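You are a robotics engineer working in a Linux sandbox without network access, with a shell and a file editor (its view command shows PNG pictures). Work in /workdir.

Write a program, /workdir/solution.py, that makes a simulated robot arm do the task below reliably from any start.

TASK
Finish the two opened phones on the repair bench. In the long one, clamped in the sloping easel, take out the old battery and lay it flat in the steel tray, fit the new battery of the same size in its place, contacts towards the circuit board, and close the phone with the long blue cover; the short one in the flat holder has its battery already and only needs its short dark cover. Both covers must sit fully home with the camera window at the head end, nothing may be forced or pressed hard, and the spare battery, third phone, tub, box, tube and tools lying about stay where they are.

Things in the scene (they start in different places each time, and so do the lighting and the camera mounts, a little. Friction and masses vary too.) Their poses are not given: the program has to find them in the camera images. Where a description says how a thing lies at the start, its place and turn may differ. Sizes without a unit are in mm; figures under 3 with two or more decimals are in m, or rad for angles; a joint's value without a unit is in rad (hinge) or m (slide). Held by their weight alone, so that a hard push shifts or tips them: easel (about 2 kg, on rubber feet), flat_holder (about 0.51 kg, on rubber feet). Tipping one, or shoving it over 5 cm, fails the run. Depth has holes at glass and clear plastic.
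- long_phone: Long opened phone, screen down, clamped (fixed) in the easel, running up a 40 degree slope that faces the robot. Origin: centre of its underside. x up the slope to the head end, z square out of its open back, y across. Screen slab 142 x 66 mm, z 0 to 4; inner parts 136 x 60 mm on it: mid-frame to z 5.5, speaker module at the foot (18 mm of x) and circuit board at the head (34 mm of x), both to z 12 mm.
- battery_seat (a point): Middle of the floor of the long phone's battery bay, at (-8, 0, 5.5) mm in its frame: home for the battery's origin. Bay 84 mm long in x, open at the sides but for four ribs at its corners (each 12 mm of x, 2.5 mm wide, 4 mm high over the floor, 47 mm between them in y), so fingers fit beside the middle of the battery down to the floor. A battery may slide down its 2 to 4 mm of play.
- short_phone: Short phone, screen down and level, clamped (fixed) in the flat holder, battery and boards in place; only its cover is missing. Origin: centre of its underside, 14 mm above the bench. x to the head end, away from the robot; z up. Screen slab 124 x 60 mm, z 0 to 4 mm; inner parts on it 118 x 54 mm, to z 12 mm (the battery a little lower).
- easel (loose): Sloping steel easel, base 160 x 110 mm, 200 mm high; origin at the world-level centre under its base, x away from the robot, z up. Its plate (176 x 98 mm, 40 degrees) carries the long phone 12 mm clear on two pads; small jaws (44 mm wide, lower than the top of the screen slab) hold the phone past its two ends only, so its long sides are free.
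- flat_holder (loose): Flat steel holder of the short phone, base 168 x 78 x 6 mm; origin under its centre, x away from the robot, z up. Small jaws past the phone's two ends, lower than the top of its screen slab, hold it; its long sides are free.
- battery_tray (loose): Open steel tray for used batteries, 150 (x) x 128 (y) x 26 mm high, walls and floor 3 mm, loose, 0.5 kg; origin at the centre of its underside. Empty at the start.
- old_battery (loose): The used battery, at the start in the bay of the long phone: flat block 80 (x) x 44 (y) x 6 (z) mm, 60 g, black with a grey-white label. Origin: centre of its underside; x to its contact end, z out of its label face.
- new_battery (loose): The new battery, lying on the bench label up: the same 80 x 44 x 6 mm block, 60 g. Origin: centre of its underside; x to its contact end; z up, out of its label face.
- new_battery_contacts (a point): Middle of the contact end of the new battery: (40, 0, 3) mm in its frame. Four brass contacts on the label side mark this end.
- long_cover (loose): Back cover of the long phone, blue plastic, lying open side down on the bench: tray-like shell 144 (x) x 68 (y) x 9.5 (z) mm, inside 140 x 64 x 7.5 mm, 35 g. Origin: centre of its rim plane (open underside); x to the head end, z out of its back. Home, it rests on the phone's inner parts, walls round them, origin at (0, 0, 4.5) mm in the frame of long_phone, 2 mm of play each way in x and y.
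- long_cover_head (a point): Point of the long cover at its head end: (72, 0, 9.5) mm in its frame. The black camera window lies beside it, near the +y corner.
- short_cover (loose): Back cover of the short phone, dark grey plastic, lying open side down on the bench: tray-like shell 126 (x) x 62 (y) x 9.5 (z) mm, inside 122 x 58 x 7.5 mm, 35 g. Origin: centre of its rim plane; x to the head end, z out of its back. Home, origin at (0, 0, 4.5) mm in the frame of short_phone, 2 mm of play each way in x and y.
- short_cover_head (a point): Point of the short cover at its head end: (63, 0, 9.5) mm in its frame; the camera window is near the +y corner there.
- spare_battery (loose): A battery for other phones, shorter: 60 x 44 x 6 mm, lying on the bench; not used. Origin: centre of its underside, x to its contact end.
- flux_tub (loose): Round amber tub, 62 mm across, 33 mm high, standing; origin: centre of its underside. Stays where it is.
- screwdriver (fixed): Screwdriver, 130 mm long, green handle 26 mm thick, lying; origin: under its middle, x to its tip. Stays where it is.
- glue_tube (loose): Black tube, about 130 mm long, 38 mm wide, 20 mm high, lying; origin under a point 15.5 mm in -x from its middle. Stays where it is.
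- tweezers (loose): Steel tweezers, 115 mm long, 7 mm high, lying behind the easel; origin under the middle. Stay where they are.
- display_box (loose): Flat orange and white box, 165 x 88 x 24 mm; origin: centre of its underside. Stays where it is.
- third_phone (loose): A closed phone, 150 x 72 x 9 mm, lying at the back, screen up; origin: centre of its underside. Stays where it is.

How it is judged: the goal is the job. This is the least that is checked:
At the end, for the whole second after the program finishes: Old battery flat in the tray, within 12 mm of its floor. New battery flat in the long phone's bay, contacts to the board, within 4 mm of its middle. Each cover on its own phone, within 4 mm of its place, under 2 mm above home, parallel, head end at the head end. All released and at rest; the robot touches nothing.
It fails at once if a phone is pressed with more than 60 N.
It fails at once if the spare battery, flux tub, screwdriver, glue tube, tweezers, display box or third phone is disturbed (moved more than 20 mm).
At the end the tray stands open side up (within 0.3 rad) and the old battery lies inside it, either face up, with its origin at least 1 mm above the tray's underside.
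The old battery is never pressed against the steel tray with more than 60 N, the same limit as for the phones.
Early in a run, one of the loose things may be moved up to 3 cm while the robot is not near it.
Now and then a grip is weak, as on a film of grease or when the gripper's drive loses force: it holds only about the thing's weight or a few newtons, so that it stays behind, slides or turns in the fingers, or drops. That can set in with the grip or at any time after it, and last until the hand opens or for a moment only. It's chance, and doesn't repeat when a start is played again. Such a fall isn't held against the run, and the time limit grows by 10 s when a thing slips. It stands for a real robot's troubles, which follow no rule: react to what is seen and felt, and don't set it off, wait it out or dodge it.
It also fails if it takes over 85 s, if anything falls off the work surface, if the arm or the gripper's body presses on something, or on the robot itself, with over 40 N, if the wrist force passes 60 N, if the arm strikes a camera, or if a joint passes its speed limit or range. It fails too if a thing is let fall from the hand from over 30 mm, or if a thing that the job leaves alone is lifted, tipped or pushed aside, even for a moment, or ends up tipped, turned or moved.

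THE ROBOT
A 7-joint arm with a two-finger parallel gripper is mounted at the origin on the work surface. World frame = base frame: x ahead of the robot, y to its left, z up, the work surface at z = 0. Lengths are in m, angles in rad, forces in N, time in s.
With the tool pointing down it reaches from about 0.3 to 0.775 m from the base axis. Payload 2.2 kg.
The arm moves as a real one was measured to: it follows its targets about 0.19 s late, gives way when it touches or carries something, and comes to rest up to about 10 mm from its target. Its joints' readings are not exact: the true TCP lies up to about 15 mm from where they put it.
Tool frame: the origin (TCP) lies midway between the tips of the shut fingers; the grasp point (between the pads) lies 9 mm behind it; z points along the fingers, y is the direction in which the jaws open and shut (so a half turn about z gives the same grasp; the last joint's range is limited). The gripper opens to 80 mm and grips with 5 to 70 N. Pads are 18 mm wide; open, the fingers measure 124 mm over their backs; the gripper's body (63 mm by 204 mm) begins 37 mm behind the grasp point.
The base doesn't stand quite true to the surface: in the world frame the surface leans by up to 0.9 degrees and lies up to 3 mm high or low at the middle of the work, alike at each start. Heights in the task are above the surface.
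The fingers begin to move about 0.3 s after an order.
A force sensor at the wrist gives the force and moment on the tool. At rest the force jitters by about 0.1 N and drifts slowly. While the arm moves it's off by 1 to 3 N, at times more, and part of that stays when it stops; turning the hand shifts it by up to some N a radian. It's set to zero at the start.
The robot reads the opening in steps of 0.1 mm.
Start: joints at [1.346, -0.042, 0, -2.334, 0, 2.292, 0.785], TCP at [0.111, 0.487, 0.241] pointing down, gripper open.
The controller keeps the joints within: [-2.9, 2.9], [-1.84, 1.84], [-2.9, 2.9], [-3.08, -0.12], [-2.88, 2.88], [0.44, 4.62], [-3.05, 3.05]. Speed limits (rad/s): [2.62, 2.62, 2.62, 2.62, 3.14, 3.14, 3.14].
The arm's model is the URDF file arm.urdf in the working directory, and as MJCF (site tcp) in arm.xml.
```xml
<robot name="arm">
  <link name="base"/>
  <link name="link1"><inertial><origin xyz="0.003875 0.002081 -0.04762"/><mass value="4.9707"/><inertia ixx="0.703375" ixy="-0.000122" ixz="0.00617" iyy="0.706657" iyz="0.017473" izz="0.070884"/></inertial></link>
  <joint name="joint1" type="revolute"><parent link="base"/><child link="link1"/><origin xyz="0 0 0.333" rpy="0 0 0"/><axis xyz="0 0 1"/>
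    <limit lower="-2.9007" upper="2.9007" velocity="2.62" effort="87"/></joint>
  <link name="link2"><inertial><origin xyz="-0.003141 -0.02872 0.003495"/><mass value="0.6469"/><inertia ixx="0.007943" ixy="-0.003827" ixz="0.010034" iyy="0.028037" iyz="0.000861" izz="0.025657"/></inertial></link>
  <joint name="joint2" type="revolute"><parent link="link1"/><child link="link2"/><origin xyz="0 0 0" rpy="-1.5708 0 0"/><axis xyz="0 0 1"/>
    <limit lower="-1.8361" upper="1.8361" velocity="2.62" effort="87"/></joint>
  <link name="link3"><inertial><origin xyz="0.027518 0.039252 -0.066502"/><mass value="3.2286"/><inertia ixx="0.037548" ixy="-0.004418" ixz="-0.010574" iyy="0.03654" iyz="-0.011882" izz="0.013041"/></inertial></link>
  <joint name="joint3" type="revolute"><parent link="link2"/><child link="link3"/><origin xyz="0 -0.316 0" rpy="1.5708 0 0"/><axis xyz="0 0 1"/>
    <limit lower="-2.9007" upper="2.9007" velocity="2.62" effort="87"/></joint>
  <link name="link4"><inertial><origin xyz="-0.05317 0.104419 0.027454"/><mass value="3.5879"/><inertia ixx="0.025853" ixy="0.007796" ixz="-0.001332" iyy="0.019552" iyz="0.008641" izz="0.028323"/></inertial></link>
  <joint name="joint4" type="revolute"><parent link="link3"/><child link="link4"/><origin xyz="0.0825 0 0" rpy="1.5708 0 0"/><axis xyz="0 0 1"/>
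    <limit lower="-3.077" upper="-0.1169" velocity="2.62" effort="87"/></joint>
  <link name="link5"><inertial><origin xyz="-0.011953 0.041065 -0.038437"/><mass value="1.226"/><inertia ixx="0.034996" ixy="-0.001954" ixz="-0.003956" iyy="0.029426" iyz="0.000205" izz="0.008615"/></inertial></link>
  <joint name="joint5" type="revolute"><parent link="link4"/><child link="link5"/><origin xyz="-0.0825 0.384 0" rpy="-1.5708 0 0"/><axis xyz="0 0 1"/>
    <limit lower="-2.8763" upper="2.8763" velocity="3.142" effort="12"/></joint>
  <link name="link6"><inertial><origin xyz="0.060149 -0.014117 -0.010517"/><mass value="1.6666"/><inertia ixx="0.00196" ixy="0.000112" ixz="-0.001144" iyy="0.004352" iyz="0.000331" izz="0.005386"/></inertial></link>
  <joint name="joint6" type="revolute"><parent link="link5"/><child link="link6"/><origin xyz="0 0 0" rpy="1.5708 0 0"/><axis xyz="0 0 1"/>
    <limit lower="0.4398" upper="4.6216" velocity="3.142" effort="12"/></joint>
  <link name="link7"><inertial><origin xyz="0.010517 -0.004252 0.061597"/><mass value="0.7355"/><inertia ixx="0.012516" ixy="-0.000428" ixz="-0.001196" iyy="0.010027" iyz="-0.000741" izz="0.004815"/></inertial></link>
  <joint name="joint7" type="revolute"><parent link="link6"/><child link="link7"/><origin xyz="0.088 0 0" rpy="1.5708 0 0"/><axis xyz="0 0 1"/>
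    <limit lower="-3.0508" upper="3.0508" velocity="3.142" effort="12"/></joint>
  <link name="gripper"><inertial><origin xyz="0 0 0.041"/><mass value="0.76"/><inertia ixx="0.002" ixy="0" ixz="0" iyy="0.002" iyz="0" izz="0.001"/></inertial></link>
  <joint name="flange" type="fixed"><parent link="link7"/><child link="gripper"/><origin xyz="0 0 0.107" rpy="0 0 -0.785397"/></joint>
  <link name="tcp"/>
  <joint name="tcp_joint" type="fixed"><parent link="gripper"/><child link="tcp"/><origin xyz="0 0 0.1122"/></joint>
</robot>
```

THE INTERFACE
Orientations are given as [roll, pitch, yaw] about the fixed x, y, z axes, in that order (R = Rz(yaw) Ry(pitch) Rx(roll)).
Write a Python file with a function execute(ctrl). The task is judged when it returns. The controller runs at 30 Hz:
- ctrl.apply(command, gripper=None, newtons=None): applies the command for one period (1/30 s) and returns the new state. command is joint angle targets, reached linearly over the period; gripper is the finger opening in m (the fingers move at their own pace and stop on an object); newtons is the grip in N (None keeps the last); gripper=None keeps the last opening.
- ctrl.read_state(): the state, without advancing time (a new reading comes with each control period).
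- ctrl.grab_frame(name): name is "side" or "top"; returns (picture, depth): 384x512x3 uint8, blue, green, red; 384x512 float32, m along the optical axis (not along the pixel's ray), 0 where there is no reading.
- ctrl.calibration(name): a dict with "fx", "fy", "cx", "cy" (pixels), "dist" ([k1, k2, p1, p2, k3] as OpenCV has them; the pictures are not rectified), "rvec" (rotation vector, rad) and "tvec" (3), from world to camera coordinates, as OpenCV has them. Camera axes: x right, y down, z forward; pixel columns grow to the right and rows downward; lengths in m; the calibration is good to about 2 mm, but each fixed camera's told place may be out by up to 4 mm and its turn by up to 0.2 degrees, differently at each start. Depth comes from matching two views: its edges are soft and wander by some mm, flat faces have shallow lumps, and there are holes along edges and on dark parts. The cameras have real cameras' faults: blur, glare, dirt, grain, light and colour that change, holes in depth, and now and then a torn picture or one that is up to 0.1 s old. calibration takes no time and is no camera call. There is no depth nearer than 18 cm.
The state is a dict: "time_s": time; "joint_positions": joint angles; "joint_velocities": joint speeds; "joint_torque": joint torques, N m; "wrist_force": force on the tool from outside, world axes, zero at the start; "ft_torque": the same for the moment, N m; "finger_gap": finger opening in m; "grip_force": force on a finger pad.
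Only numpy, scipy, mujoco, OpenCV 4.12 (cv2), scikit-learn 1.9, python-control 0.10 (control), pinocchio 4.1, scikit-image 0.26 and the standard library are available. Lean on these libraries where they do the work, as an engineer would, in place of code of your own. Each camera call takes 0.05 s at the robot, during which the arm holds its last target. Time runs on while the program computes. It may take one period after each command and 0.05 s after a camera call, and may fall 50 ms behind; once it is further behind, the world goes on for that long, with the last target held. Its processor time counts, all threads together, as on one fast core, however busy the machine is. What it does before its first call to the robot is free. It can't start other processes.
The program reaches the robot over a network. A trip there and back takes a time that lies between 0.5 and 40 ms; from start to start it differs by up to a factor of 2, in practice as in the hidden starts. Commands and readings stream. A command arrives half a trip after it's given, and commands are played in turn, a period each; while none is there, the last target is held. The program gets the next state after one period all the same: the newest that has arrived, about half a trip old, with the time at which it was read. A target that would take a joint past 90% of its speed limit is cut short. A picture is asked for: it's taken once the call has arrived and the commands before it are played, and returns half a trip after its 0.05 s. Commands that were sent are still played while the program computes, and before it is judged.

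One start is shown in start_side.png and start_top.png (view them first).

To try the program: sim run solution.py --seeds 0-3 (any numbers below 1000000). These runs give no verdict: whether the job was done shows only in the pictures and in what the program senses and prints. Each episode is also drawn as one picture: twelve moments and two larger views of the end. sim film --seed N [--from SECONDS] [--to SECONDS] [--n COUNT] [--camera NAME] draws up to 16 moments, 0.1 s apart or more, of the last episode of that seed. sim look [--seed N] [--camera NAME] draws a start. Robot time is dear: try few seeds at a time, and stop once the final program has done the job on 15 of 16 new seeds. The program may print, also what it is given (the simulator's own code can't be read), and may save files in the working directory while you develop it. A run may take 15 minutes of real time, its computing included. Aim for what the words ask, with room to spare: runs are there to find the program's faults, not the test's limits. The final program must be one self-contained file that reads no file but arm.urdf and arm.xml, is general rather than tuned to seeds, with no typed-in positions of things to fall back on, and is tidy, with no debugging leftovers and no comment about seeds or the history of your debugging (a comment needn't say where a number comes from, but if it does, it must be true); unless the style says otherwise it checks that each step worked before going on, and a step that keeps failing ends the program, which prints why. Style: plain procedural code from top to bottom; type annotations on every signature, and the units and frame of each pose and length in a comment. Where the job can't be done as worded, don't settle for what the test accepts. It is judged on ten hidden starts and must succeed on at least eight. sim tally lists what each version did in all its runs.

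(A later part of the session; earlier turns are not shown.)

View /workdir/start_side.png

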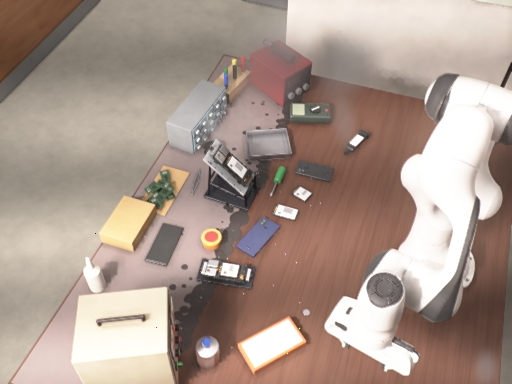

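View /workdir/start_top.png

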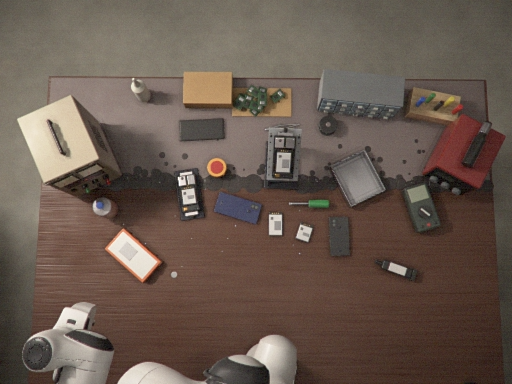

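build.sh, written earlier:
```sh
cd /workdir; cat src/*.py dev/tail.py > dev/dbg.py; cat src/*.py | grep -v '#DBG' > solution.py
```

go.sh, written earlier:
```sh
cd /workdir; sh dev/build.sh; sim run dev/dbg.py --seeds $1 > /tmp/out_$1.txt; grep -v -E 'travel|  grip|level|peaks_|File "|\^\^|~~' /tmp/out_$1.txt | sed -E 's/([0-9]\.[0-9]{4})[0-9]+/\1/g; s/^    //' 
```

```bash
cd /workdir && cat src/a_head.py src/b_shapes.py src/c_vision.py
```

```bash
cd /workdir && cat src/d_arm.py src/e_scene.py
```

```bash
cd /workdir && cat src/f_plan.py src/z_main.py
```

```bash
cd /workdir && cat src/g_hand.py; cat dev/go.sh dev/build.sh dev/tail.py dev/ed.py dev/t18.py dev/t9.py dev/lg.py
```

```text
"""Finish two opened phones: swap the long one's battery, then close both.

Units are m, rad, N and s unless a comment says mm. A pose is a 4x4 matrix. Poses are in the
bench frame unless a comment says otherwise: the world frame as the top camera sees it, levelled
so that the work surface is z = 0. A twist is [x, y, z, turn about x, y, z].

The cameras find the parts and show where the hand really is; the last millimetres are found by
touch: a part is lowered one corner first, slid until that corner meets both walls, and levelled.
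"""
from contextlib import suppress
from dataclasses import dataclass, field
from typing import Any

import cv2
import mujoco
import numpy as np
from scipy.spatial.transform import Rotation

Array = np.ndarray
MM = 1e-3
cv2.setNumThreads(1)


class Failure(Exception):
    """A step that cannot be done; it ends the program."""


class Setback(Exception):
    """A try that went wrong and may be made again."""


# ---------------------------------------------------------------------------------------- geometry

def shift(x: float = 0.0, y: float = 0.0, z: float = 0.0) -> Array:
    """Pose of a pure translation (m)."""
    pose = np.eye(4)
    pose[:3, 3] = x, y, z
    return pose


def turn(x: float = 0.0, y: float = 0.0, z: float = 0.0) -> Array:
    """Pose of a pure rotation, given as a rotation vector (rad)."""
    pose = np.eye(4)
    pose[:3, :3] = cv2.Rodrigues(np.array([x, y, z], float))[0]
    return pose


def from_twist(twist: Array) -> Array:
    """Pose that shifts by twist[:3] (m) and turns by twist[3:] (rad)."""
    return shift(*twist[:3]) @ turn(*twist[3:])


def inverse(pose: Array) -> Array:
    """Inverse of a pose."""
    return np.linalg.inv(pose)


def twist_between(start: Array, end: Array) -> Array:
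    """Twist (m, rad) from pose start to pose end, in the frame of start."""
    step = inverse(start) @ end
    return np.r_[step[:3, 3], Rotation.from_matrix(step[:3, :3]).as_rotvec()]


def transform(pose: Array, points: Array) -> Array:
    """Points (m) given in the frame of pose, expressed in the frame that pose is given in."""
    return points @ pose[:3, :3].T + pose[:3, 3]


def yaw_of(pose: Array) -> float:
    """Heading (rad) of a pose's x axis about z."""
    return float(np.arctan2(pose[1, 0], pose[0, 0]))


def box_points(x: tuple, y: tuple, z: tuple, step: float) -> Array:
    """Grid of points (m) that fills a box; its ranges and the step are in mm."""
    axes = [np.linspace(low, high, int(np.ceil(abs(high - low) / step)) + 1) for low, high in (x, y, z)]
    return np.stack(np.meshgrid(*axes), -1).reshape(-1, 3) * MM


# ------------------------------------------------------------------------------- the things' shapes

def edge(start: tuple, end: tuple, bright: int, wall: float = 0.0) -> Array:
    """Sample an edge from start to end (mm, the thing's frame), with the thing on its left.

    bright is +1 or -1 if the left side is the brighter or the darker one, 0 if unknown; wall is the
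    height (mm) of a wall of the same colour below the edge. Rows: point (m), direction, bright, wall (m).
    """
    run = np.subtract(end, start)
    length = np.linalg.norm(run)
    along = np.linspace(2.5, length - 2.5, max(2, int(length / 3.5)))
    points = (start + np.outer(along, run / length)) * MM
    return np.c_[points, np.tile([*run / length, bright, wall * MM], (len(along), 1))]


def outline(x0: float, x1: float, y0: float, y1: float, z: float, bright: int, wall: float = 0.0) -> Array:
    """The four edges of a rectangle at height z (mm, the thing's frame)."""
    corners = [(x0, y0, z), (x1, y0, z), (x1, y1, z), (x0, y1, z)]
    return np.vstack([edge(corners[i - 1], corners[i], bright, wall) for i in range(4)])


def moved_edges(pose: Array, edges: Array) -> Array:
    """Edge samples given in the frame of pose, expressed in the frame that pose is given in."""
    return np.c_[transform(pose, edges[:, :3]), edges[:, 3:6] @ pose[:3, :3].T, edges[:, 6:]]


@dataclass(frozen=True, eq=False)
class Shape:
    """How a thing looks. Its frame has the origin on the bench below its middle, z up."""
    name: str
    size: tuple      # length, width and height of the face seen from above (mm)
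    patches: list    # seen from above, painted in turn: x0, x1, y0, y1 (mm), lightness, blueness, height
    weights: tuple   # how much lightness, blueness and height count in finding it
    yaws: Array      # headings to try (rad)
    edges: Array     # edge samples for the fine fit; may be empty
    blue: float = 0.0   # how much it counts that the place is blue in itself


SLOPE = np.radians(40)
LONG_PHONE = shift(z=0.137) @ turn(y=-SLOPE)   # long phone in the easel's frame
SHORT_PHONE = shift(z=0.014)                    # short phone in the holder's frame
BATTERY_SEAT = LONG_PHONE @ shift(-0.008, 0, 0.0055)   # the battery's home, easel frame
COVER_SEAT = shift(z=0.0045)                    # a cover's home, in its phone's frame

ALL_ROUND = np.radians(np.arange(0, 360, 10))
HALF_ROUND = np.radians(np.arange(0, 180, 7.5))
FACING = np.radians(np.arange(-25, 26, 5))
NO_EDGES = np.zeros((0, 8))

EASEL = Shape(
    "easel", (170, 110, 140),
    [(x - 8, x + 8, -49, 49, 0, 0, 140 + 0.84 * x) for x in range(-56, 70, 8)], (0, 0, 1), FACING,
    moved_edges(LONG_PHONE, np.vstack([
        outline(35, 67, 2.5, 29, 12, 1), outline(35, 67, -29, -2.5, 12, 1), outline(-88, 88, -49, 49, -12, 0),
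        edge((-68, -33, 4), (68, -33, 4), -1, 4), edge((68, 33, 4), (-68, 33, 4), -1, 4)])))
HOLDER = Shape(
    "flat holder", (168, 78, 26),
    [(-84, 84, -39, 39, 0, 0, 6), (-60, 60, -28, 28, 0, 0, 26), (-36, 12, -20, 20, 1, 0, 26),
     (26, 58, 3, 26, 0.8, 0, 26), (26, 58, -26, -3, 0.7, 0, 26),
     (60, 69, -20, 20, 0.7, 0, 17), (-73, -64, -20, 20, 0.7, 0, 17)], (0.6, 0, 0.4), FACING,
    moved_edges(SHORT_PHONE, np.vstack([
        outline(26, 58, 2.5, 26, 12, 1), outline(26, 58, -26, -2.5, 12, 1), outline(-36.7, 12.7, -20.7, 20.7, 11.5, 1)])))
TRAY = Shape(
    "tray", (150, 128, 20),
    [(-79, 79, -68, 68, 0, 1, 1), (-68, 68, -57, 57, 1, 1, 0)], (0.25, 0.15, 0.6), HALF_ROUND,
    outline(-75, 75, -64, 64, 26, 0))
BATTERY = Shape(
    "battery", (80, 44, 6),
    [(-40, 40, -22, 22, -0.15, 0, 0), (-38, 30, -20, 20, 1, 0, 0), (-21, 7, -16, 4, 0.7, 0, 0),
     (13, 21, 7, 15, 0.3, 0, 0), (31, 38, -11, 11, 0.2, 0, 0)], (1, 0, 0), ALL_ROUND,
    outline(-38.7, 30.7, -20.7, 20.7, 6, 1))
SPARE = Shape(
    "spare battery", (60, 44, 6),
    [(-30, 30, -22, 22, -0.15, 0, 0), (-28, 20, -20, 20, 1, 0, 0)], (1, 0, 0), ALL_ROUND, NO_EDGES)
BATTERY_BACK = Shape(
    "battery lying label down", (80, 44, 6), [(-40, 40, -22, 22, -1, 1, 1)], (0.5, 0.35, 0.15), HALF_ROUND,
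    outline(-40, 40, -22, 22, 6, 0, 6))
LONG_COVER = Shape(
    "long cover", (144, 68, 9.5), [(-72, 72, -34, 34, 0, 1, 1)], (0, 0.75, 0.25), HALF_ROUND,
    outline(-72, 72, -34, 34, 9.5, 0, 9.5), blue=0.4)
SHORT_COVER = Shape(
    "short cover", (126, 62, 9.5), [(-63, 63, -31, 31, -1, 1, 1)], (0.15, 0.55, 0.3), HALF_ROUND,
    np.vstack([outline(-63, 63, -31, 31, 9.5, 0, 9.5), outline(32, 53, 11.5, 20.5, 9.5, 1)]))

# The front edge and the ends of the gripper's white body, as the top camera sees the leaning hand
# (hand frame). The short ends are counted twice.
HAND_EDGES = np.vstack([edge((18.5, -92, 47.5), (18.5, 92, 47.5), 1)] + 2 * [
    edge((15, 100.7, 54), (15, 100.7, 90), 1), edge((15, -100.7, 90), (15, -100.7, 54), 1)])


@dataclass(frozen=True, eq=False)
class Part:
    """A thing to be moved, and how it goes home."""
    name: str
    shape: Shape
    stand: Shape         # what it goes to
    home: Array          # its pose there, in the stand's frame
    opening: float       # of the fingers round it (m)
    off_centre: float    # how far along its length it may be held and still be fitted (m)
    corner: tuple = ()   # x, y (m, its own frame) of the corner that goes in first
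    dip: float = 0.0     # height of that corner above home while it feels for the walls (m)
    tilt: tuple = ()     # turn about x and y (rad) that makes that corner the lowest
    play: tuple = ()     # each way at home, in x and y (m)


OLD_BATTERY = Part("old battery", BATTERY, TRAY, shift(z=0.003), 0.056, 0.02)
NEW_BATTERY = Part("new battery", BATTERY, EASEL, BATTERY_SEAT, 0.058, 0.014,
                   (-0.040, -0.022), 0.0017, (0.08, -0.082), (0.002, 0.0015))
BLUE_COVER = Part("long cover", LONG_COVER, EASEL, LONG_PHONE @ COVER_SEAT, 0.08, 0.028,
                  (0.070, 0.032), 0.0043, (-0.075, 0.036), (0.002, 0.002))
DARK_COVER = Part("short cover", SHORT_COVER, HOLDER, SHORT_PHONE @ COVER_SEAT, 0.078, 0.028,
                  (0.061, 0.029), 0.0043, (-0.083, 0.042), (0.002, 0.002))
PARTS = (OLD_BATTERY, NEW_BATTERY, BLUE_COVER, DARK_COVER)


# ------------------------------------------------------------------------------------------ cameras

CELL = 0.003                      # side of a cell of the bench maps (m)
MAP_ORIGIN = np.array([0.12, -0.66])   # bench x, y (m) of cell [0, 0]; rows run along x, columns along y
MAP_SHAPE = (260, 440)
MAP_XY = MAP_ORIGIN + CELL * np.stack(np.mgrid[:MAP_SHAPE[0], :MAP_SHAPE[1]], -1)
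MAP_RADIUS = np.linalg.norm(MAP_XY, axis=2)   # from the base axis (m)
WITHIN_REACH = (MAP_RADIUS > 0.27) & (MAP_RADIUS < 0.79) & (MAP_XY[..., 0] > 0.2)
WORK_MIDDLE = np.array([0.5, 0.0, 0.0])   # world frame (m)
PICTURE = (384, 512)              # rows, columns


@dataclass
class Camera:
    name: str
    matrix: Array        # intrinsics (pixels)
    distortion: Array
    rays: Array          # per pixel, the point at 1 m depth (camera frame)
    pose: Array          # the camera in the bench frame
    depth_scale: float = 1.0


@dataclass
class View:
    camera: Camera
    image: Array         # blue, green, red, 0 to 255
    depth: Array         # m, holes filled
    nearest: Array       # least depth close to each pixel (m)


def open_camera(ctrl: Any, name: str) -> Camera:
    """A camera as its calibration tells it, placed in the world frame."""
    told = ctrl.calibration(name)
    matrix = np.array([[told["fx"], 0, told["cx"]], [0, told["fy"], told["cy"]], [0, 0, 1]])
    distortion = np.asarray(told["dist"], float)
    pixels = np.stack(np.mgrid[:PICTURE[0], :PICTURE[1]][::-1], -1).reshape(-1, 1, 2).astype(np.float32)
    rays = np.dstack([cv2.undistortPoints(pixels, matrix, distortion).reshape(*PICTURE, 2), np.ones(PICTURE)])
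    return Camera(name, matrix, distortion, rays, inverse(shift(*told["tvec"]) @ turn(*told["rvec"])))


def project(camera: Camera, points: Array) -> tuple[Array, Array]:
    """Pixels and depths (m) of bench points (m), under radial distortion."""
    local = transform(inverse(camera.pose), points)
    flat = local[..., :2] / local[..., 2:]
    radius2 = flat[..., :1] ** 2 + flat[..., 1:] ** 2
    flat = flat * (1 + radius2 * (camera.distortion[0] + radius2 * camera.distortion[1]))
    return flat * camera.matrix.diagonal()[:2] + camera.matrix[:2, 2], local[..., 2]


def sample(image: Array, pixels: Array) -> Array:
    """Values of an image at a two-dimensional array of pixels."""
    return cv2.remap(image, pixels.astype(np.float32), None, cv2.INTER_LINEAR, borderMode=cv2.BORDER_REPLICATE)


def take_view(ctrl: Any, camera: Camera, count: int) -> View:
    """Average several frames of a still scene, leaving out any that differs from the rest."""
    frames = [ctrl.grab_frame(camera.name) for _ in range(count)]
    small = np.array([cv2.resize(picture, (64, 48), interpolation=cv2.INTER_AREA) for picture, _ in frames], float)
    small /= small.mean((1, 2), keepdims=True)
    oddness = np.abs(small - np.median(small, 0)).mean((1, 2, 3))
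    frames = [frame for frame, odd in zip(frames, oddness) if odd <= 2 * np.median(oddness) + 0.004]
    image = sum(picture.astype(np.float32) for picture, _ in frames) / len(frames)
    total = sum(depth for _, depth in frames)
    readings = sum((depth > 0).astype(np.float32) for _, depth in frames)
    close, wide = (cv2.blur(total, (n, n)) / np.maximum(cv2.blur(readings, (n, n)), 1e-6) for n in (3, 9))
    depth = np.where(readings > 0, close, np.where(wide > 0.1, wide, 3.0)).astype(np.float32)
    return View(camera, image, depth, cv2.erode(depth, np.ones((5, 5))))


def in_sight(view: View, pixels: Array, depths: Array) -> Array:
    """Which points, at these pixels and depths (m), nothing hides in the view."""
    inside = (pixels > 2).all(-1) & (pixels < np.array(PICTURE[::-1]) - 3).all(-1)
    return inside & (sample(view.nearest, pixels) * view.camera.depth_scale > depths - 0.035)


def cloud(view: View, stride: int = 1) -> Array:
    """Bench points (m) of every stride-th pixel."""
    camera = view.camera
    local = camera.rays[::stride, ::stride] * view.depth[::stride, ::stride, None] * camera.depth_scale
    return transform(camera.pose, local.reshape(-1, 3))


def level_cameras(views: list[View]) -> Array:
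    """Move the cameras from the world to the bench frame; return the world's pose in the bench frame.

    The top camera's depth gives the lean of the surface. Its height is known better than the depth
    tells it, so that sets each camera's depth scale.
    """
    planes = []
    for view in views:
        points = cloud(view, 4) - WORK_MIDDLE
        points = points[(np.abs(points) < [0.27, 0.5, 0.04]).all(1)]
        design = np.c_[points[:, :2], np.ones(len(points))]
        flat = np.ones(len(points), bool)
        for band in (0.012, 0.008, 0.005, 0.004, 0.004, 0.004):
            plane = np.linalg.lstsq(design[flat], points[flat, 2], rcond=None)[0]
            flat = np.abs(points[:, 2] - design @ plane) < band
        planes.append(plane)
        view.camera.depth_scale = 1 / (1 - plane[2] / view.camera.pose[2, 3])
    world = shift(*WORK_MIDDLE) @ turn(x=-planes[0][1], y=planes[0][0]) @ shift(*-WORK_MIDDLE)
    for view in views:
        view.camera.pose = world @ view.camera.pose
    return world


def height_map(top: View, hidden: Array) -> Array:
    """Height (m) of the highest point over each map cell, leaving out the hidden pixels; NaN where none is seen."""
    points = cloud(top)[~hidden.ravel()]
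    cells = np.rint((points[:, :2] - MAP_ORIGIN) / CELL).astype(int)
    inside = ((cells >= 0) & (cells < MAP_SHAPE)).all(1)
    heights = np.full(MAP_SHAPE, -1.0, np.float32)
    np.maximum.at(heights, tuple(cells[inside].T), points[inside, 2].astype(np.float32))
    heights = np.where(heights > -1, heights, cv2.dilate(heights, np.ones((3, 3))))
    return np.where(heights > -1, heights, np.nan)


# ------------------------------------------------------------------------------------ finding things

def bench_picture(views: list[View], xy: Array, z: float) -> Array:
    """Lightness and blueness over a grid of bench points xy at height z (m), from the cameras that see them."""
    points = np.dstack([xy, np.full(xy.shape[:2], z)])
    total, weight = 0.0, 0.0
    for view, trust in zip(views, (1.0, 0.6)):
        pixels, depths = project(view.camera, points)
        colour = sample(view.image, pixels) + 8
        colour /= np.median(view.image[120:300:4, 130:400:4], (0, 1)) + 8
        seen = trust * cv2.blur(in_sight(view, pixels, depths).astype(np.float32), (5, 5))[..., None] + 1e-3
        total = total + seen * np.dstack([np.sqrt(colour.mean(2)), np.log(colour[..., 0] / colour[..., 2])])
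        weight = weight + seen
    return total / weight


def template(shape: Shape) -> Array:
    """The thing and a margin of bench as map cells: lightness, blueness, height."""
    half = [int((size / 2 + 10) * MM / CELL) for size in shape.size[:2]]
    x, y = np.mgrid[-half[0]:half[0] + 1, -half[1]:half[1] + 1] * CELL / MM
    cells = np.zeros((*x.shape, 3))
    for x0, x1, y0, y1, *values in shape.patches:
        share = [np.clip(np.minimum(u - low, high - u) / 4 + 0.5, 0, 1) for u, low, high in ((x, x0, x1), (y, y0, y1))]
        cells += (share[0] * share[1])[..., None] * (values - cells)
    return cells.astype(np.float32)


def match(views: list[View], heights: Array, shape: Shape, allowed: Array) -> tuple[Array, float]:
    """Pose among the allowed map cells at which the thing's template fits best, and its score (up to 1)."""
    cells = template(shape)
    pad = int(np.hypot(*cells.shape[:2]) / 2) + 2
    rows, columns = np.nonzero(allowed)
    window = np.s_[max(rows.min() - pad, 0):rows.max() + pad, max(columns.min() - pad, 0):columns.max() + pad]
    xy = MAP_XY[window]
    maps = np.dstack([bench_picture(views, xy, shape.size[2] * MM), heights[window]]).astype(np.float32)
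    middle = (np.array(xy.shape[:2]) - 1) / 2
    best = (np.eye(4), -1.0)
    for yaw in shape.yaws:
        spin = turn(z=yaw)[:2, :2]
        size = np.ceil(np.abs(spin.T) @ xy.shape[:2]).astype(int)
        start = middle - spin @ (size - 1) / 2
        warp = np.c_[spin[::-1, ::-1], start[::-1]]
        turned = cv2.warpAffine(maps, warp, size[::-1], flags=cv2.INTER_LINEAR | cv2.WARP_INVERSE_MAP)
        score = sum(weight * cv2.matchTemplate(turned[..., i], cells[..., i], cv2.TM_CCOEFF_NORMED)
                    for i, weight in enumerate(shape.weights) if weight)
        if shape.blue:
            inside = cells[..., 1] / cells[..., 1].sum()
            score += shape.blue * (cv2.matchTemplate(turned[..., 1], inside, cv2.TM_CCORR).clip(0, 0.6) - 0.6)
        start = start + spin @ (np.array(cells.shape[:2]) - 1) / 2
        warp[:, 2] = start[::-1]
        score *= cv2.warpAffine(allowed[window].astype(np.uint8), warp, score.shape[::-1],
                                flags=cv2.INTER_NEAREST | cv2.WARP_INVERSE_MAP)
        _, peak, _, place = cv2.minMaxLoc(score)
        if peak > best[1]:
            best = (shift(*xy[0, 0] + CELL * (start + spin @ place[::-1])) @ turn(z=yaw), peak)
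    return best


HELD = 1e-5           # spread of a part of a twist that a fit is to leave alone
PROFILE_STEP = 0.25   # pixels between the samples of a profile across an edge
COLOUR_AXES = np.array([[0.33, 0.33, 0.33], [1.0, 0.0, -1.0], [-0.5, 1.0, -0.5]], np.float32)


def edge_profiles(view: View, edges: Array, pose: Array, half: int) -> tuple[Array, Array]:
    """Look across each visible edge sample of a thing at pose, 2 * half + 1 profile steps wide.

    Returns the edge strength along each profile, and how many profile steps the edge moves per unit
    of a twist (m, rad) in the thing's frame.
    """
    points, along = edges[:, :3].copy(), edges[:, 3:6]
    outward = np.cross(along, [0, 0, 1.0])
    eye = (inverse(pose) @ view.camera.pose)[:3, 3]
    points[:, 2] -= edges[:, 7] * (((eye - points) * outward).sum(1) > 0)
    nudged = points[:, None] + 1e-4 * np.r_[np.zeros((1, 3)), np.eye(3)]
    pixels, depths = project(view.camera, transform(pose, nudged))
    seen = in_sight(view, pixels[:, :1], depths[:, :1])[:, 0]
    if not seen.any():
        return np.zeros((0, 2 * half + 1)), np.zeros((0, 6))
    slope = (pixels[seen, 1:] - pixels[seen, :1]) / 1e-4
    tangent = np.einsum("ni,nij->nj", along[seen], slope)
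    tangent /= np.linalg.norm(tangent, axis=1, keepdims=True)
    normal = np.c_[-tangent[:, 1], tangent[:, 0]]
    line = pixels[seen, :1] + normal[:, None] * (PROFILE_STEP * np.arange(-half - 3, half + 4))[:, None]
    colour = sum(sample(view.image, line + side * tangent[:, None]) for side in (-0.8, 0, 0.8)) / 3
    fall = (colour[:, :-6] - colour[:, 6:]) @ COLOUR_AXES.T
    bright = edges[seen, 6:7]
    strength = np.where(bright == 0, np.linalg.norm(fall, axis=2), np.maximum(bright * fall[..., 0], 0))
    across = np.einsum("nij,nj->ni", slope, normal) / PROFILE_STEP
    return strength, np.c_[across, np.cross(points[seen], across)]


def all_profiles(views: list[View], edges: Array, pose: Array, half: int) -> tuple[Array, Array]:
    """Edge profiles of several views together, each view's strengths scaled to a typical peak of 1."""
    parts = [edge_profiles(view, edges, pose, half) for view in views]
    scaled = [strength / (np.median(strength.max(1)) + 3) if len(strength) else strength for strength, _ in parts]
    return np.vstack(scaled), np.vstack([motion for _, motion in parts])


def fit_edges(views: list[View], edges: Array, guess: Array, spread: Array) -> tuple[Array, Array, float]:
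    """Fit a thing's edges to the pictures, starting from a pose that is off by about spread.

    spread is a twist (m, rad) in the thing's frame. Returns the pose, the 6x6 information that the
    pictures give on such a twist, and the share of the visible edge that was found in them.
    """
    half = 48
    strength, motion = all_profiles(views, edges, guess, half)
    if len(strength) < 12:
        return guess, np.zeros((6, 6)), 0.0
    gain = strength / (strength + 0.7)
    random = np.random.default_rng(0)
    centres, width = np.zeros((1, 6)), spread
    for _ in range(4):
        tries = centres[random.integers(len(centres), size=700)] + width * random.standard_normal((700, 6))
        steps = np.clip(np.rint(tries @ motion.T).astype(int) + half, 0, 2 * half)
        score = gain[np.arange(len(gain)), steps].mean(1) - 0.003 * ((tries / spread) ** 2).sum(1)
        centres, width = tries[np.argsort(-score)[:12]], width * 0.45
    twist, half = centres[0], 7
    offsets = np.arange(-half, half + 1)
    for _ in range(4):
        strength, motion = all_profiles(views, edges, guess @ from_twist(twist), half)
        peak = strength.max(1, keepdims=True, initial=1e-6)
        crest = np.maximum(strength - 0.7 * peak, 0) + 1e-9
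        miss = crest @ offsets / crest.sum(1)
        weight = np.minimum(peak[:, 0], 1) ** 2 / (1 + (miss / 1.8) ** 2) * (np.abs(miss) < half - 1.5)
        information = motion.T @ (weight[:, None] * motion) / 2.5 ** 2
        pull = motion.T @ (weight * miss) / 2.5 ** 2 - twist / spread ** 2
        twist = twist + np.linalg.solve(information + np.diag(spread ** -2.0), pull)
    found = (np.abs(miss) < 2.5) & (peak[:, 0] > 0.3)
    return guess @ from_twist(twist), information, float(found.sum() / max(len(found), 12))


def align_side_camera(side: View, things: list[tuple[Shape, Array]]) -> None:
    """Correct the side camera's pose so that it sees these things where the top camera does."""
    middle = shift(*WORK_MIDDLE)
    edges = np.vstack([moved_edges(inverse(middle) @ pose, shape.edges) for shape, pose in things])
    rough = fit_edges([side], edges, middle, np.array([0.008, 0.008, HELD, HELD, HELD, 0.004]))[0]
    seen, _, found = fit_edges([side], edges, rough, np.array([0.003, 0.003, 0.003, 0.003, 0.003, 0.003]))
    if found < 0.4:
        raise Failure("the two cameras do not agree on where the phones are")
    side.camera.pose = middle @ inverse(seen) @ side.camera.pose


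def window_contrast(views: list[View], shape: Shape, pose: Array) -> float:
    """How much the pictures vary where a cover at pose has its camera window, beside where its back is plain."""
    length, width, height = shape.size
    window = box_points((length / 2 - 34, length / 2 - 7), (width / 2 - 22, width / 2 - 8), (height, height), 2)
    back = box_points((8 - length / 2, length / 2 - 45), (8 - width / 2, width / 2 - 8), (height, height), 3)
    variation = np.full(2, 0.5)
    for view in views:
        patches = [project(view.camera, transform(pose, points)[None]) for points in (window, back)]
        seen = [in_sight(view, *patch)[0] for patch in patches]
        if seen[0].mean() > 0.9 and seen[1].mean() > 0.5:
            for i, points in enumerate((window, back)):
                colours = sample(view.image, patches[i][0])[0][seen[i]]
                shading = np.c_[points[seen[i], :2], np.ones(len(colours))]
                variation[i] += (colours - shading @ np.linalg.lstsq(shading, colours, rcond=None)[0]).std(0).max()
    return float(variation[0] / variation[1])


def find_screwdriver(top: View) -> Array:
    """Pose of the middle of the screwdriver's green handle, x towards the tip."""
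    colour = sample(cv2.blur(top.image, (2, 2)), project(top.camera, np.dstack([MAP_XY, np.full(MAP_SHAPE, 0.02)]))[0])
    green = np.where(WITHIN_REACH, colour[..., 1] - np.maximum(colour[..., 0], colour[..., 2]), 0)
    _, labels = cv2.connectedComponents((green > 0.45 * green.max()).astype(np.uint8))
    handle = MAP_XY[labels == labels.flat[cv2.blur(green, (5, 5)).argmax()]]
    axis = np.linalg.svd(handle - handle.mean(0), full_matrices=False)[2][0]
    ends = [shift(*handle.mean(0)) @ turn(z=np.arctan2(*(sign * axis)[::-1])) for sign in (1, -1)]
    strips = np.array([box_points((40, 70), (y, y), (14, 14), 3) for y in range(-9, 10, 3)])
    across = [sample(top.image, project(top.camera, transform(end, strips))[0]).mean((1, 2)) for end in ends]
    return ends[int(np.argmax([np.ptp(profile) for profile in across]))]
```

```text
# ---------------------------------------------------------------------------------------------- arm
# The hand frame has its origin at the TCP, y along the jaws and z from the fingertips to the wrist.

PERIOD = 1 / 30
TOOL_TO_HAND = np.diag([1.0, -1.0, -1.0, 1.0])
JOINT_LOW = np.array([-2.9, -1.84, -2.9, -3.08, -2.88, 0.44, -3.05]) + 0.07
JOINT_HIGH = np.array([2.9, 1.84, 2.9, -0.12, 2.88, 4.62, 3.05]) - 0.07
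CRUISE = np.array([1.5, 1.3, 1.5, 1.4, 1.9, 1.9, 2.2])   # rad/s
BLEND = np.hanning(17)[1:-1] / np.hanning(17).sum()      # rounds the corners of a path

# The arm's own controller, fitted to logged moves: springs and dampers at the joints (N m/rad,
# N m s/rad) and at the flange (N/m and N m/rad, and their rates), and dry friction (N m).
JOINT_SPRING = np.diag([40.0, 30, 50, 25, 35, 25, 10])
JOINT_DAMPER = np.diag([5.8, 7.4, 6.2, 5.8, 3.9, 1.95, 1.25])
FLANGE_SPRING = np.diag([410.0] * 3 + [15.0] * 3)
FLANGE_DAMPER = np.diag([37.0] * 3 + [2.0] * 3)
FRICTION = np.array([0.75, 1.05, 0.63, 0.77, 0.9, 0.8, 0.34])
FLANGE_TO_TCP = 0.1122   # m
GRIP = 40.0              # N
LAG = 5                  # periods from a setpoint until the readings show it

# Errors of the joints' zeros (rad), then of the base's place (m) and turn (rad) as the top camera sees it:
# the first guess, fitted to pictures of the hand and touches of the bench, and the doubt about it.
ERROR_GUESS = np.r_[0.002, 0.0044, 0.011, -0.005, 0.022, -0.008, 0.009, np.zeros(6)]
ERROR_SPREAD = np.r_[0.003, 0.002, 0.003, 0.002, 0.005, 0.005, 0.005, 0.004, 0.004, 0.002, 0.002, 0.002, 0.002]


@dataclass
class Arm:
    ctrl: Any
    model: mujoco.MjModel
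    data: mujoco.MjData
    state: dict
    world: Array         # the world frame in the bench frame
    setpoints: list      # the last joint setpoints (rad), newest first
    forces: list         # the last wrist forces (N, world axes), newest first
    force_zero: Array = field(default_factory=lambda: np.zeros(3))
    integral: Array = field(default_factory=lambda: np.zeros(7))   # N m
    error: Array = field(default_factory=ERROR_GUESS.copy)
    doubt: Array = field(default_factory=lambda: np.diag(ERROR_SPREAD ** 2))
    opening: float = 0.08         # of the fingers, as last ordered (m)
    part: Part | None = None      # what is in the hand
    held: Array = field(default_factory=lambda: np.eye(4))   # that part's pose in the hand frame


def kinematics(arm: Arm, joints: Array) -> tuple[Array, Array]:
    """The hand's pose at these joint readings, corrected as far as known, and its Jacobian (world axes)."""
    arm.data.qpos[:] = joints + arm.error[:7]
    mujoco.mj_kinematics(arm.model, arm.data)
    mujoco.mj_comPos(arm.model, arm.data)
    jacobian = np.zeros((6, 7))
    mujoco.mj_jacSite(arm.model, arm.data, jacobian[:3], jacobian[3:], 0)
    tool = np.eye(4)
    tool[:3, :3], tool[:3, 3] = arm.data.site_xmat[0].reshape(3, 3), arm.data.site_xpos[0] - WORK_MIDDLE
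    return arm.world @ shift(*WORK_MIDDLE) @ from_twist(arm.error[7:]) @ tool @ TOOL_TO_HAND, jacobian


def hand_pose(arm: Arm) -> Array:
    """Where the hand is now."""
    return kinematics(arm, arm.state["joint_positions"])[0]


def aimed_pose(arm: Arm) -> Array:
    """Where the hand was last told to be."""
    return kinematics(arm, arm.setpoints[0])[0]


def joint_step(arm: Arm, goal: Array, joints: Array, straighten: float = 0.0) -> tuple[Array, float]:
    """One Newton step (rad) towards a hand pose, and how far (m and rad) the pose still is.

    straighten (0 to 1) also swings the elbow, to keep joints 3 and 5 near zero and joint 7 in its range.
    """
    pose, jacobian = kinematics(arm, joints)
    miss = np.r_[goal[:3, 3] - pose[:3, 3], cv2.Rodrigues(goal[:3, :3] @ pose[:3, :3].T)[0][:, 0]]
    left, gains, right = np.linalg.svd(jacobian)
    change = right[:6].T @ (left.T @ miss * gains / (gains ** 2 + 1e-6))
    if straighten:
        swing, off = right[6], joints + change
        off[6] -= np.clip(off[6], JOINT_LOW[6] + 0.05, JOINT_HIGH[6] - 0.05)
        wish = swing * [0, 0, 1, 0, 0.5, 0, 100 * (off[6] != 0)]
        change -= straighten * swing * np.clip(wish @ off / (wish @ swing), -0.6, 0.6)
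    return change, float(np.linalg.norm(miss))


def solve_joints(arm: Arm, goal: Array) -> Array | None:
    """Joint readings (rad) for a hand pose, elbow up; None if it is out of range."""
    wrist = transform(goal, np.array([0, 0, 0.22]))
    bearing = np.arctan2(wrist[1], wrist[0])
    lean = -np.arcsin(goal[:2, 2] @ [np.cos(bearing), np.sin(bearing)])
    heading = np.arctan2(-goal[0, 1], goal[1, 1])
    roll = (1.25 * np.pi + bearing - heading) % (2 * np.pi) - np.pi
    joints = np.array([bearing, 0.3, 0, -2.3, 0, 2.6 + lean, roll])
    for count in range(30):
        change, miss = joint_step(arm, goal, joints, 0.5 if count < 12 else 0.0)
        if miss < 1e-5 and count > 12:
            return joints if ((joints > JOINT_LOW) & (joints < JOINT_HIGH)).all() else None
        joints = joints + change / max(1, np.abs(change).max() / 0.4)
    return None


def follow(arm: Arm, joints: Array, move: Array, firmness: float) -> Array:
    """Joint readings (rad), close to the given ones, that shift the hand by move (m, bench axes).

    firmness (up to 1) is how much it counts that the hand keeps its turn.
    """
    start = kinematics(arm, joints)[0]
    weights = np.repeat([1.0, firmness], 3)
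    for share in np.r_[np.linspace(0, 1, 2 + int(np.linalg.norm(move) / 0.02))[1:], 1]:
        pose, jacobian = kinematics(arm, joints)
        miss = np.r_[(start - pose)[:3, 3] + share * move, cv2.Rodrigues(start[:3, :3] @ pose[:3, :3].T)[0][:, 0]]
        jacobian *= weights[:, None]
        change = jacobian.T @ np.linalg.solve(jacobian @ jacobian.T + 0.0009 * np.eye(6), weights * miss)
        joints = np.clip(joints + change, JOINT_LOW, JOINT_HIGH)
    return joints


def learn(arm: Arm, twist: Array, information: Array) -> None:
    """Kalman update of the arm's errors: the hand is this twist (m, rad, hand frame) from where it was thought."""
    pose, jacobian = kinematics(arm, arm.state["joint_positions"])
    base = np.eye(6)
    base[:3, 3:] = np.cross(np.eye(3), pose[:3, 3] - WORK_MIDDLE).T
    effect = np.kron(np.eye(2), pose[:3, :3].T) @ np.c_[jacobian, base]
    arm.doubt = np.linalg.inv(np.linalg.inv(arm.doubt) + effect.T @ information @ effect)
    arm.error = arm.error + arm.doubt @ effect.T @ information @ twist


def learn_height(arm: Arm, miss: float, up: Array) -> None:
    """The hand is found by touch to be miss (m) further along up (unit vector, bench frame) than was thought."""
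    along = np.r_[up @ hand_pose(arm)[:3, :3], 0, 0, 0]
    learn(arm, miss * along, np.outer(along, along) / 0.0008 ** 2)


def servo(arm: Arm, setpoint: Array) -> None:
    """One control period towards a joint setpoint (rad), making up for the arm's lag and friction."""
    past = arm.setpoints = [setpoint] + arm.setpoints[:LAG + 1]
    pose, jacobian = kinematics(arm, setpoint)
    jacobian[:3] += np.cross(jacobian[3:].T, FLANGE_TO_TCP * pose[:3, 2]).T
    spring = JOINT_SPRING + jacobian.T @ FLANGE_SPRING @ jacobian
    damper = JOINT_DAMPER + jacobian.T @ FLANGE_DAMPER @ jacobian
    inertia = np.zeros(7)
    mujoco.mj_crb(arm.model, arm.data)
    mujoco.mj_mulM(arm.model, arm.data, inertia, (past[0] - 2 * past[1] + past[2]) / PERIOD ** 2)
    speed = (past[0] - past[2]) / (2 * PERIOD)
    behind = (past[LAG - 1] + past[LAG]) / 2 - arm.state["joint_positions"]
    behind = behind + 0.09 * ((past[LAG - 1] - past[LAG]) / PERIOD - arm.state["joint_velocities"])
    growth = 2.5 * PERIOD * spring @ np.clip(behind, -0.004, 0.004)
    arm.integral = np.clip(arm.integral + growth, -0.6 * FRICTION, 0.6 * FRICTION)
    torque = inertia + damper @ speed + 0.82 * FRICTION * np.tanh((speed + 6 * behind) / 0.004) + arm.integral
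    arm.state = arm.ctrl.apply(past[1] + 0.7 * behind + np.linalg.solve(spring, torque), arm.opening, GRIP)
    arm.forces = [arm.state["wrist_force"]] + arm.forces[:3]


def wait(arm: Arm, seconds: float) -> None:
    """Hold the setpoint."""
    for _ in range(round(seconds / PERIOD)):
        servo(arm, arm.setpoints[0])


def stay_put(arm: Arm) -> None:
    """Make the place where the arm is its setpoint."""
    arm.setpoints = [arm.state["joint_positions"].copy()] * (LAG + 2)


def settle(arm: Arm) -> None:
    """Let the arm catch up, touching nothing, and take the wrist force as no contact."""
    wait(arm, (LAG + 2) * PERIOD)
    arm.force_zero = np.mean(arm.forces, 0)


def contact_force(arm: Arm) -> Array:
    """Force (N, world axes) on the hand since the arm last settled."""
    return np.mean(arm.forces[:2], 0) - arm.force_zero


def glide(arm: Arm, goal: Array, speed: float, limit: float, facing: Array | None = None) -> bool:
    """Move the hand straight to a pose at speed (m/s); stop and return True if the force passes limit (N).

    If facing (a unit vector, bench frame) is given, only the force along it counts, unless the whole
    force grows far larger.
    """
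    start = aimed_pose(arm)
    twist = twist_between(start, goal)
    seconds = max(np.linalg.norm(twist[:3]) / speed, np.linalg.norm(twist[3:]) / max(0.16, 4 * speed))
    count = int(seconds / PERIOD) + 1
    shares = np.convolve(np.full(count, 1 / count), np.array([1, 2, 3, 2, 1]) / 9).cumsum()
    for share in shares:
        joints = arm.setpoints[0]
        for _ in range(2):
            joints = joints + joint_step(arm, start @ from_twist(share * twist), joints)[0]
        servo(arm, np.clip(joints, JOINT_LOW - 0.03, JOINT_HIGH + 0.03))
        force = contact_force(arm)
        size = np.linalg.norm(force)
        if (size if facing is None else max(force @ facing, size - 8)) > limit:
            stay_put(arm)
            return True
    return False


def timed_path(arm: Arm, stations: list[Array], speed: float) -> Array:
    """Joint setpoints (rad), one a period, from the present one through the stations (joint readings).

    speed (m/s) limits the hand's.
    """
    path = [arm.setpoints[0]] * len(BLEND)
    for station in stations:
        start = path[-1]
        distance = np.linalg.norm(kinematics(arm, station)[0][:3, 3] - kinematics(arm, start)[0][:3, 3])
        count = int(max((np.abs(station - start) / CRUISE).max(), distance / speed) / PERIOD + 0.999)
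        path += list(np.linspace(start, station, count + 1)[1:])
    path = np.array(path + [path[-1]] * (len(BLEND) - 1))
    return np.stack([np.convolve(column, BLEND, "valid") for column in path.T], 1)


def open_arm(ctrl: Any, model: mujoco.MjModel) -> Arm:
    """The arm at rest, with nothing known yet of its errors."""
    state = ctrl.read_state()
    return Arm(ctrl, model, mujoco.MjData(model), state, np.eye(4),
               [state["joint_positions"].copy()] * (LAG + 2), [state["wrist_force"]])


# -------------------------------------------------------------------------------- keeping track of it

ON_BENCH = np.array([0.004, 0.004, HELD, HELD, HELD, 0.04])   # how far off a template's pose may be
NO_OBSTACLE = -1.0
WINDOW_SEEN = 1.4   # window contrast above which a thing is taken for a cover


@dataclass
class Scene:
    cameras: list        # top, side
    views: list          # the newest, top and side
    heights: Array       # per map cell, from depth (m)
    backdrop: Array      # the top camera's first picture, with the arm out of the way
    things: dict = field(default_factory=dict)   # name: (shape, pose); a part in the hand is left out
    screwdriver: Array = field(default_factory=lambda: np.eye(4))   # pose of its handle


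def arm_mask(arm: Arm, joints: Array, camera: Camera) -> Array:
    """Pixels that the arm may cover at these joint readings."""
    hand = kinematics(arm, joints)[0]
    links = transform(arm.world, np.vstack([np.zeros(3), arm.data.xpos[[1, 3, 4, 5, 7]]]))
    palm, left, right, front, back = transform(
        hand, np.array([[0, 0, 0.09], [0, 0.08, 0.08], [0, -0.08, 0.08], [0.05, 0, 0], [-0.05, 0, 0]]))
    rods = [(start, end, 0.11) for start, end in zip(links[:-1], links[1:])]
    mask = np.zeros(PICTURE, np.uint8)
    for start, end, radius in rods + [(links[-1], palm, 0.07), (left, right, 0.06), (front, back, 0.055)]:
        pixels, depths = project(camera, np.array([start, end]))
        cv2.line(mask, *pixels.astype(int).tolist(), 1, int(2 * radius * camera.matrix[0, 0] / depths.min()))
    return mask > 0


def footprint(pose: Array, x: tuple, y: tuple) -> Array:
    """Map cells under a rectangle, given by its ranges (mm) in the frame of pose."""
    corners = transform(pose, np.array([[x[i], y[j], 0] for i, j in ((0, 0), (1, 0), (1, 1), (0, 1))]) * MM)
    cells = np.rint((corners[:, :2] - MAP_ORIGIN) / CELL).astype(np.int32)
    return cv2.fillConvexPoly(np.zeros(MAP_SHAPE, np.uint8), np.ascontiguousarray(cells[:, ::-1]), 1) > 0


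def covered_by(shape: Shape, pose: Array, margin: float) -> Array:
    """Map cells under a thing or within margin (mm) of it."""
    length, width = shape.size[0] / 2 + margin, shape.size[1] / 2 + margin
    return footprint(pose, (-length, length), (-width, width))


def unclaimed(scene: Scene, name: str) -> Array:
    """Map cells within reach on which no known thing but the named one lies."""
    cells = WITHIN_REACH.copy()
    for other, (shape, pose) in scene.things.items():
        if other != name:
            cells &= ~covered_by(shape, pose, 10)
    return cells


def around(pose: Array, radius: float) -> Array:
    """Map cells within radius (m) of a pose."""
    return np.linalg.norm(MAP_XY - pose[:2, 3], axis=2) < radius


def grown(heights: Array, margin: float) -> Array:
    """A height map with everything widened by margin (m)."""
    size = 2 * round(abs(margin) / CELL) + 1
    disc = cv2.getStructuringElement(cv2.MORPH_ELLIPSE, (size, size))
    return cv2.dilate(heights, disc) if margin > 0 else cv2.erode(heights, disc)


def obstacles(scene: Scene, ignore: str = "") -> Array:
    """Height (m) of whatever stands on each map cell, but for the named thing.

    Known things are drawn from their sizes; depth adds the rest, though it cannot tell low things from the bench.
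    """
    depth = np.where(scene.heights > 0.013, scene.heights + 0.003, NO_OBSTACLE).astype(np.float32)
    known = np.full(MAP_SHAPE, NO_OBSTACLE, np.float32)
    for name, (shape, pose) in scene.things.items():
        depth[covered_by(shape, pose, 22 if shape is EASEL else 5)] = NO_OBSTACLE
        if shape is EASEL:
            slope = 0.152 + np.tan(SLOPE) * ((MAP_XY - pose[:2, 3]) @ pose[:2, 0])
            known = np.where(footprint(pose, (-76, 88), (-55, 55)), 0.02, known)
            known = np.where(footprint(pose, (-61, 88), (-49, 49)), np.minimum(slope, 0.203), known)
        elif name != ignore and pose[2, 3] < 0.002:
            top = 0.028 if shape in (TRAY, HOLDER) else shape.size[2] * MM
            known = np.where(covered_by(shape, pose, 0), np.maximum(known, top), known)
    for x, y, top in (((-35, 35), (-13, 13), 0.026), ((35, 100), (-3, 3), 0.017)):
        known = np.where(footprint(scene.screwdriver, x, y), np.maximum(known, top), known)
    return np.maximum.reduce([depth, grown(np.minimum(depth, 0.04), 0.003), known]).astype(np.float32)


def headroom(heights: Array, points: Array) -> float:
    """Least height (m) of bench points over the obstacles of a height map."""
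    cells = np.clip(np.rint((points[..., :2] - MAP_ORIGIN) / CELL).astype(int), 0, np.array(MAP_SHAPE) - 1)
    return float((points[..., 2] - heights[cells[..., 0], cells[..., 1]]).min())


def search(scene: Scene, shape: Shape, allowed: Array) -> Array | None:
    """Pose of a thing lying on the bench among the allowed map cells, or None if it is not seen there."""
    views = scene.views[:1] if shape in (EASEL, HOLDER) else scene.views
    allowed = allowed.copy()
    for _ in range(3):
        if not allowed.any():
            break
        pose, score = match(views, scene.heights, shape, allowed)
        if score < 0.35 or (shape is BATTERY and score < 0.7):
            break
        if not len(shape.edges):
            return pose
        allowed &= ~around(pose, 0.06)
        pose, _, found = fit_edges(views, shape.edges, pose, ON_BENCH * (1.6 if shape is EASEL else 1))
        if shape in (LONG_COVER, SHORT_COVER):
            pose = max(pose, pose @ turn(z=np.pi), key=lambda way: window_contrast(views, shape, way))
            pose, _, found = fit_edges(views, shape.edges, pose, ON_BENCH / 2)
            found *= window_contrast(views, shape, pose) > WINDOW_SEEN
        if found > {TRAY: 0.4, EASEL: 0.5}.get(shape, 0.62):
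            return pose
    return None


def first_survey(arm: Arm, cameras: list[Camera]) -> Scene:
    """Level the cameras and find everything that matters."""
    views = [take_view(arm.ctrl, camera, 4) for camera in cameras]
    arm.world = level_cameras(views)
    heights = height_map(views[0], arm_mask(arm, arm.state["joint_positions"], cameras[0]))
    scene = Scene(cameras, views[:1], np.nan_to_num(heights), views[0].image, screwdriver=find_screwdriver(views[0]))

    def add(name: str, shape: Shape) -> Array:
        pose = search(scene, shape, unclaimed(scene, name))
        if pose is None:
            raise Failure(f"the {name} was not found")
        scene.things[name] = (shape, pose)
        return pose

    seat = add(EASEL.name, EASEL) @ BATTERY_SEAT
    scene.things[OLD_BATTERY.name] = (BATTERY, fit_edges(views[:1], BATTERY.edges, seat, ON_BENCH / 2)[0])
    add(HOLDER.name, HOLDER)
    add(TRAY.name, TRAY)
    add(NEW_BATTERY.name, BATTERY)
    add(BLUE_COVER.name, LONG_COVER)
    marks = (HOLDER.name, OLD_BATTERY.name, NEW_BATTERY.name, BLUE_COVER.name)
    align_side_camera(views[1], [scene.things[name] for name in marks])
    scene.views = views
    add(DARK_COVER.name, SHORT_COVER)
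    add(SPARE.name, SPARE)
    return scene


def look(arm: Arm, scene: Scene) -> None:
    """With the hand leaning, take new pictures, learn from where the hand is in them, and renew the heights."""
    scene.views = [take_view(arm.ctrl, camera, 3) for camera in scene.cameras]
    arm.state = arm.ctrl.read_state()
    hand = hand_pose(arm)
    seen, information, found = fit_edges(scene.views[:1], HAND_EDGES, hand, np.array([0.007, 0.007, HELD, HELD, HELD, 0.015]))
    if found > 0.5:
        unmodelled = np.diag([0.0007] * 3 + [0.003] * 3) ** 2
        learn(arm, twist_between(hand, seen), information @ np.linalg.inv(np.eye(6) + unmodelled @ information))
    heights = height_map(scene.views[0], arm_mask(arm, arm.state["joint_positions"], scene.cameras[0]))
    scene.heights = np.where(np.isnan(heights), scene.heights, heights)


def refind(scene: Scene, name: str) -> bool:
    """Renew the pose of a thing on the bench, which may have been moved a little; False if it is not seen."""
    shape, last = scene.things[name]
    views = scene.views[:1] if shape in (EASEL, HOLDER) else scene.views
    pose, _, found = fit_edges(views, shape.edges, last, ON_BENCH / 2)
    if found < 0.7 or np.linalg.norm(pose[:3, 3] - last[:3, 3]) > 0.002:
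        pose = search(scene, shape, around(last, 0.05) & unclaimed(scene, name))
    if pose is not None:
        scene.things[name] = (shape, pose)
    return pose is not None


def home_of(scene: Scene, part: Part) -> Array:
    """Where a part belongs."""
    return scene.things[part.stand.name][1] @ part.home
```

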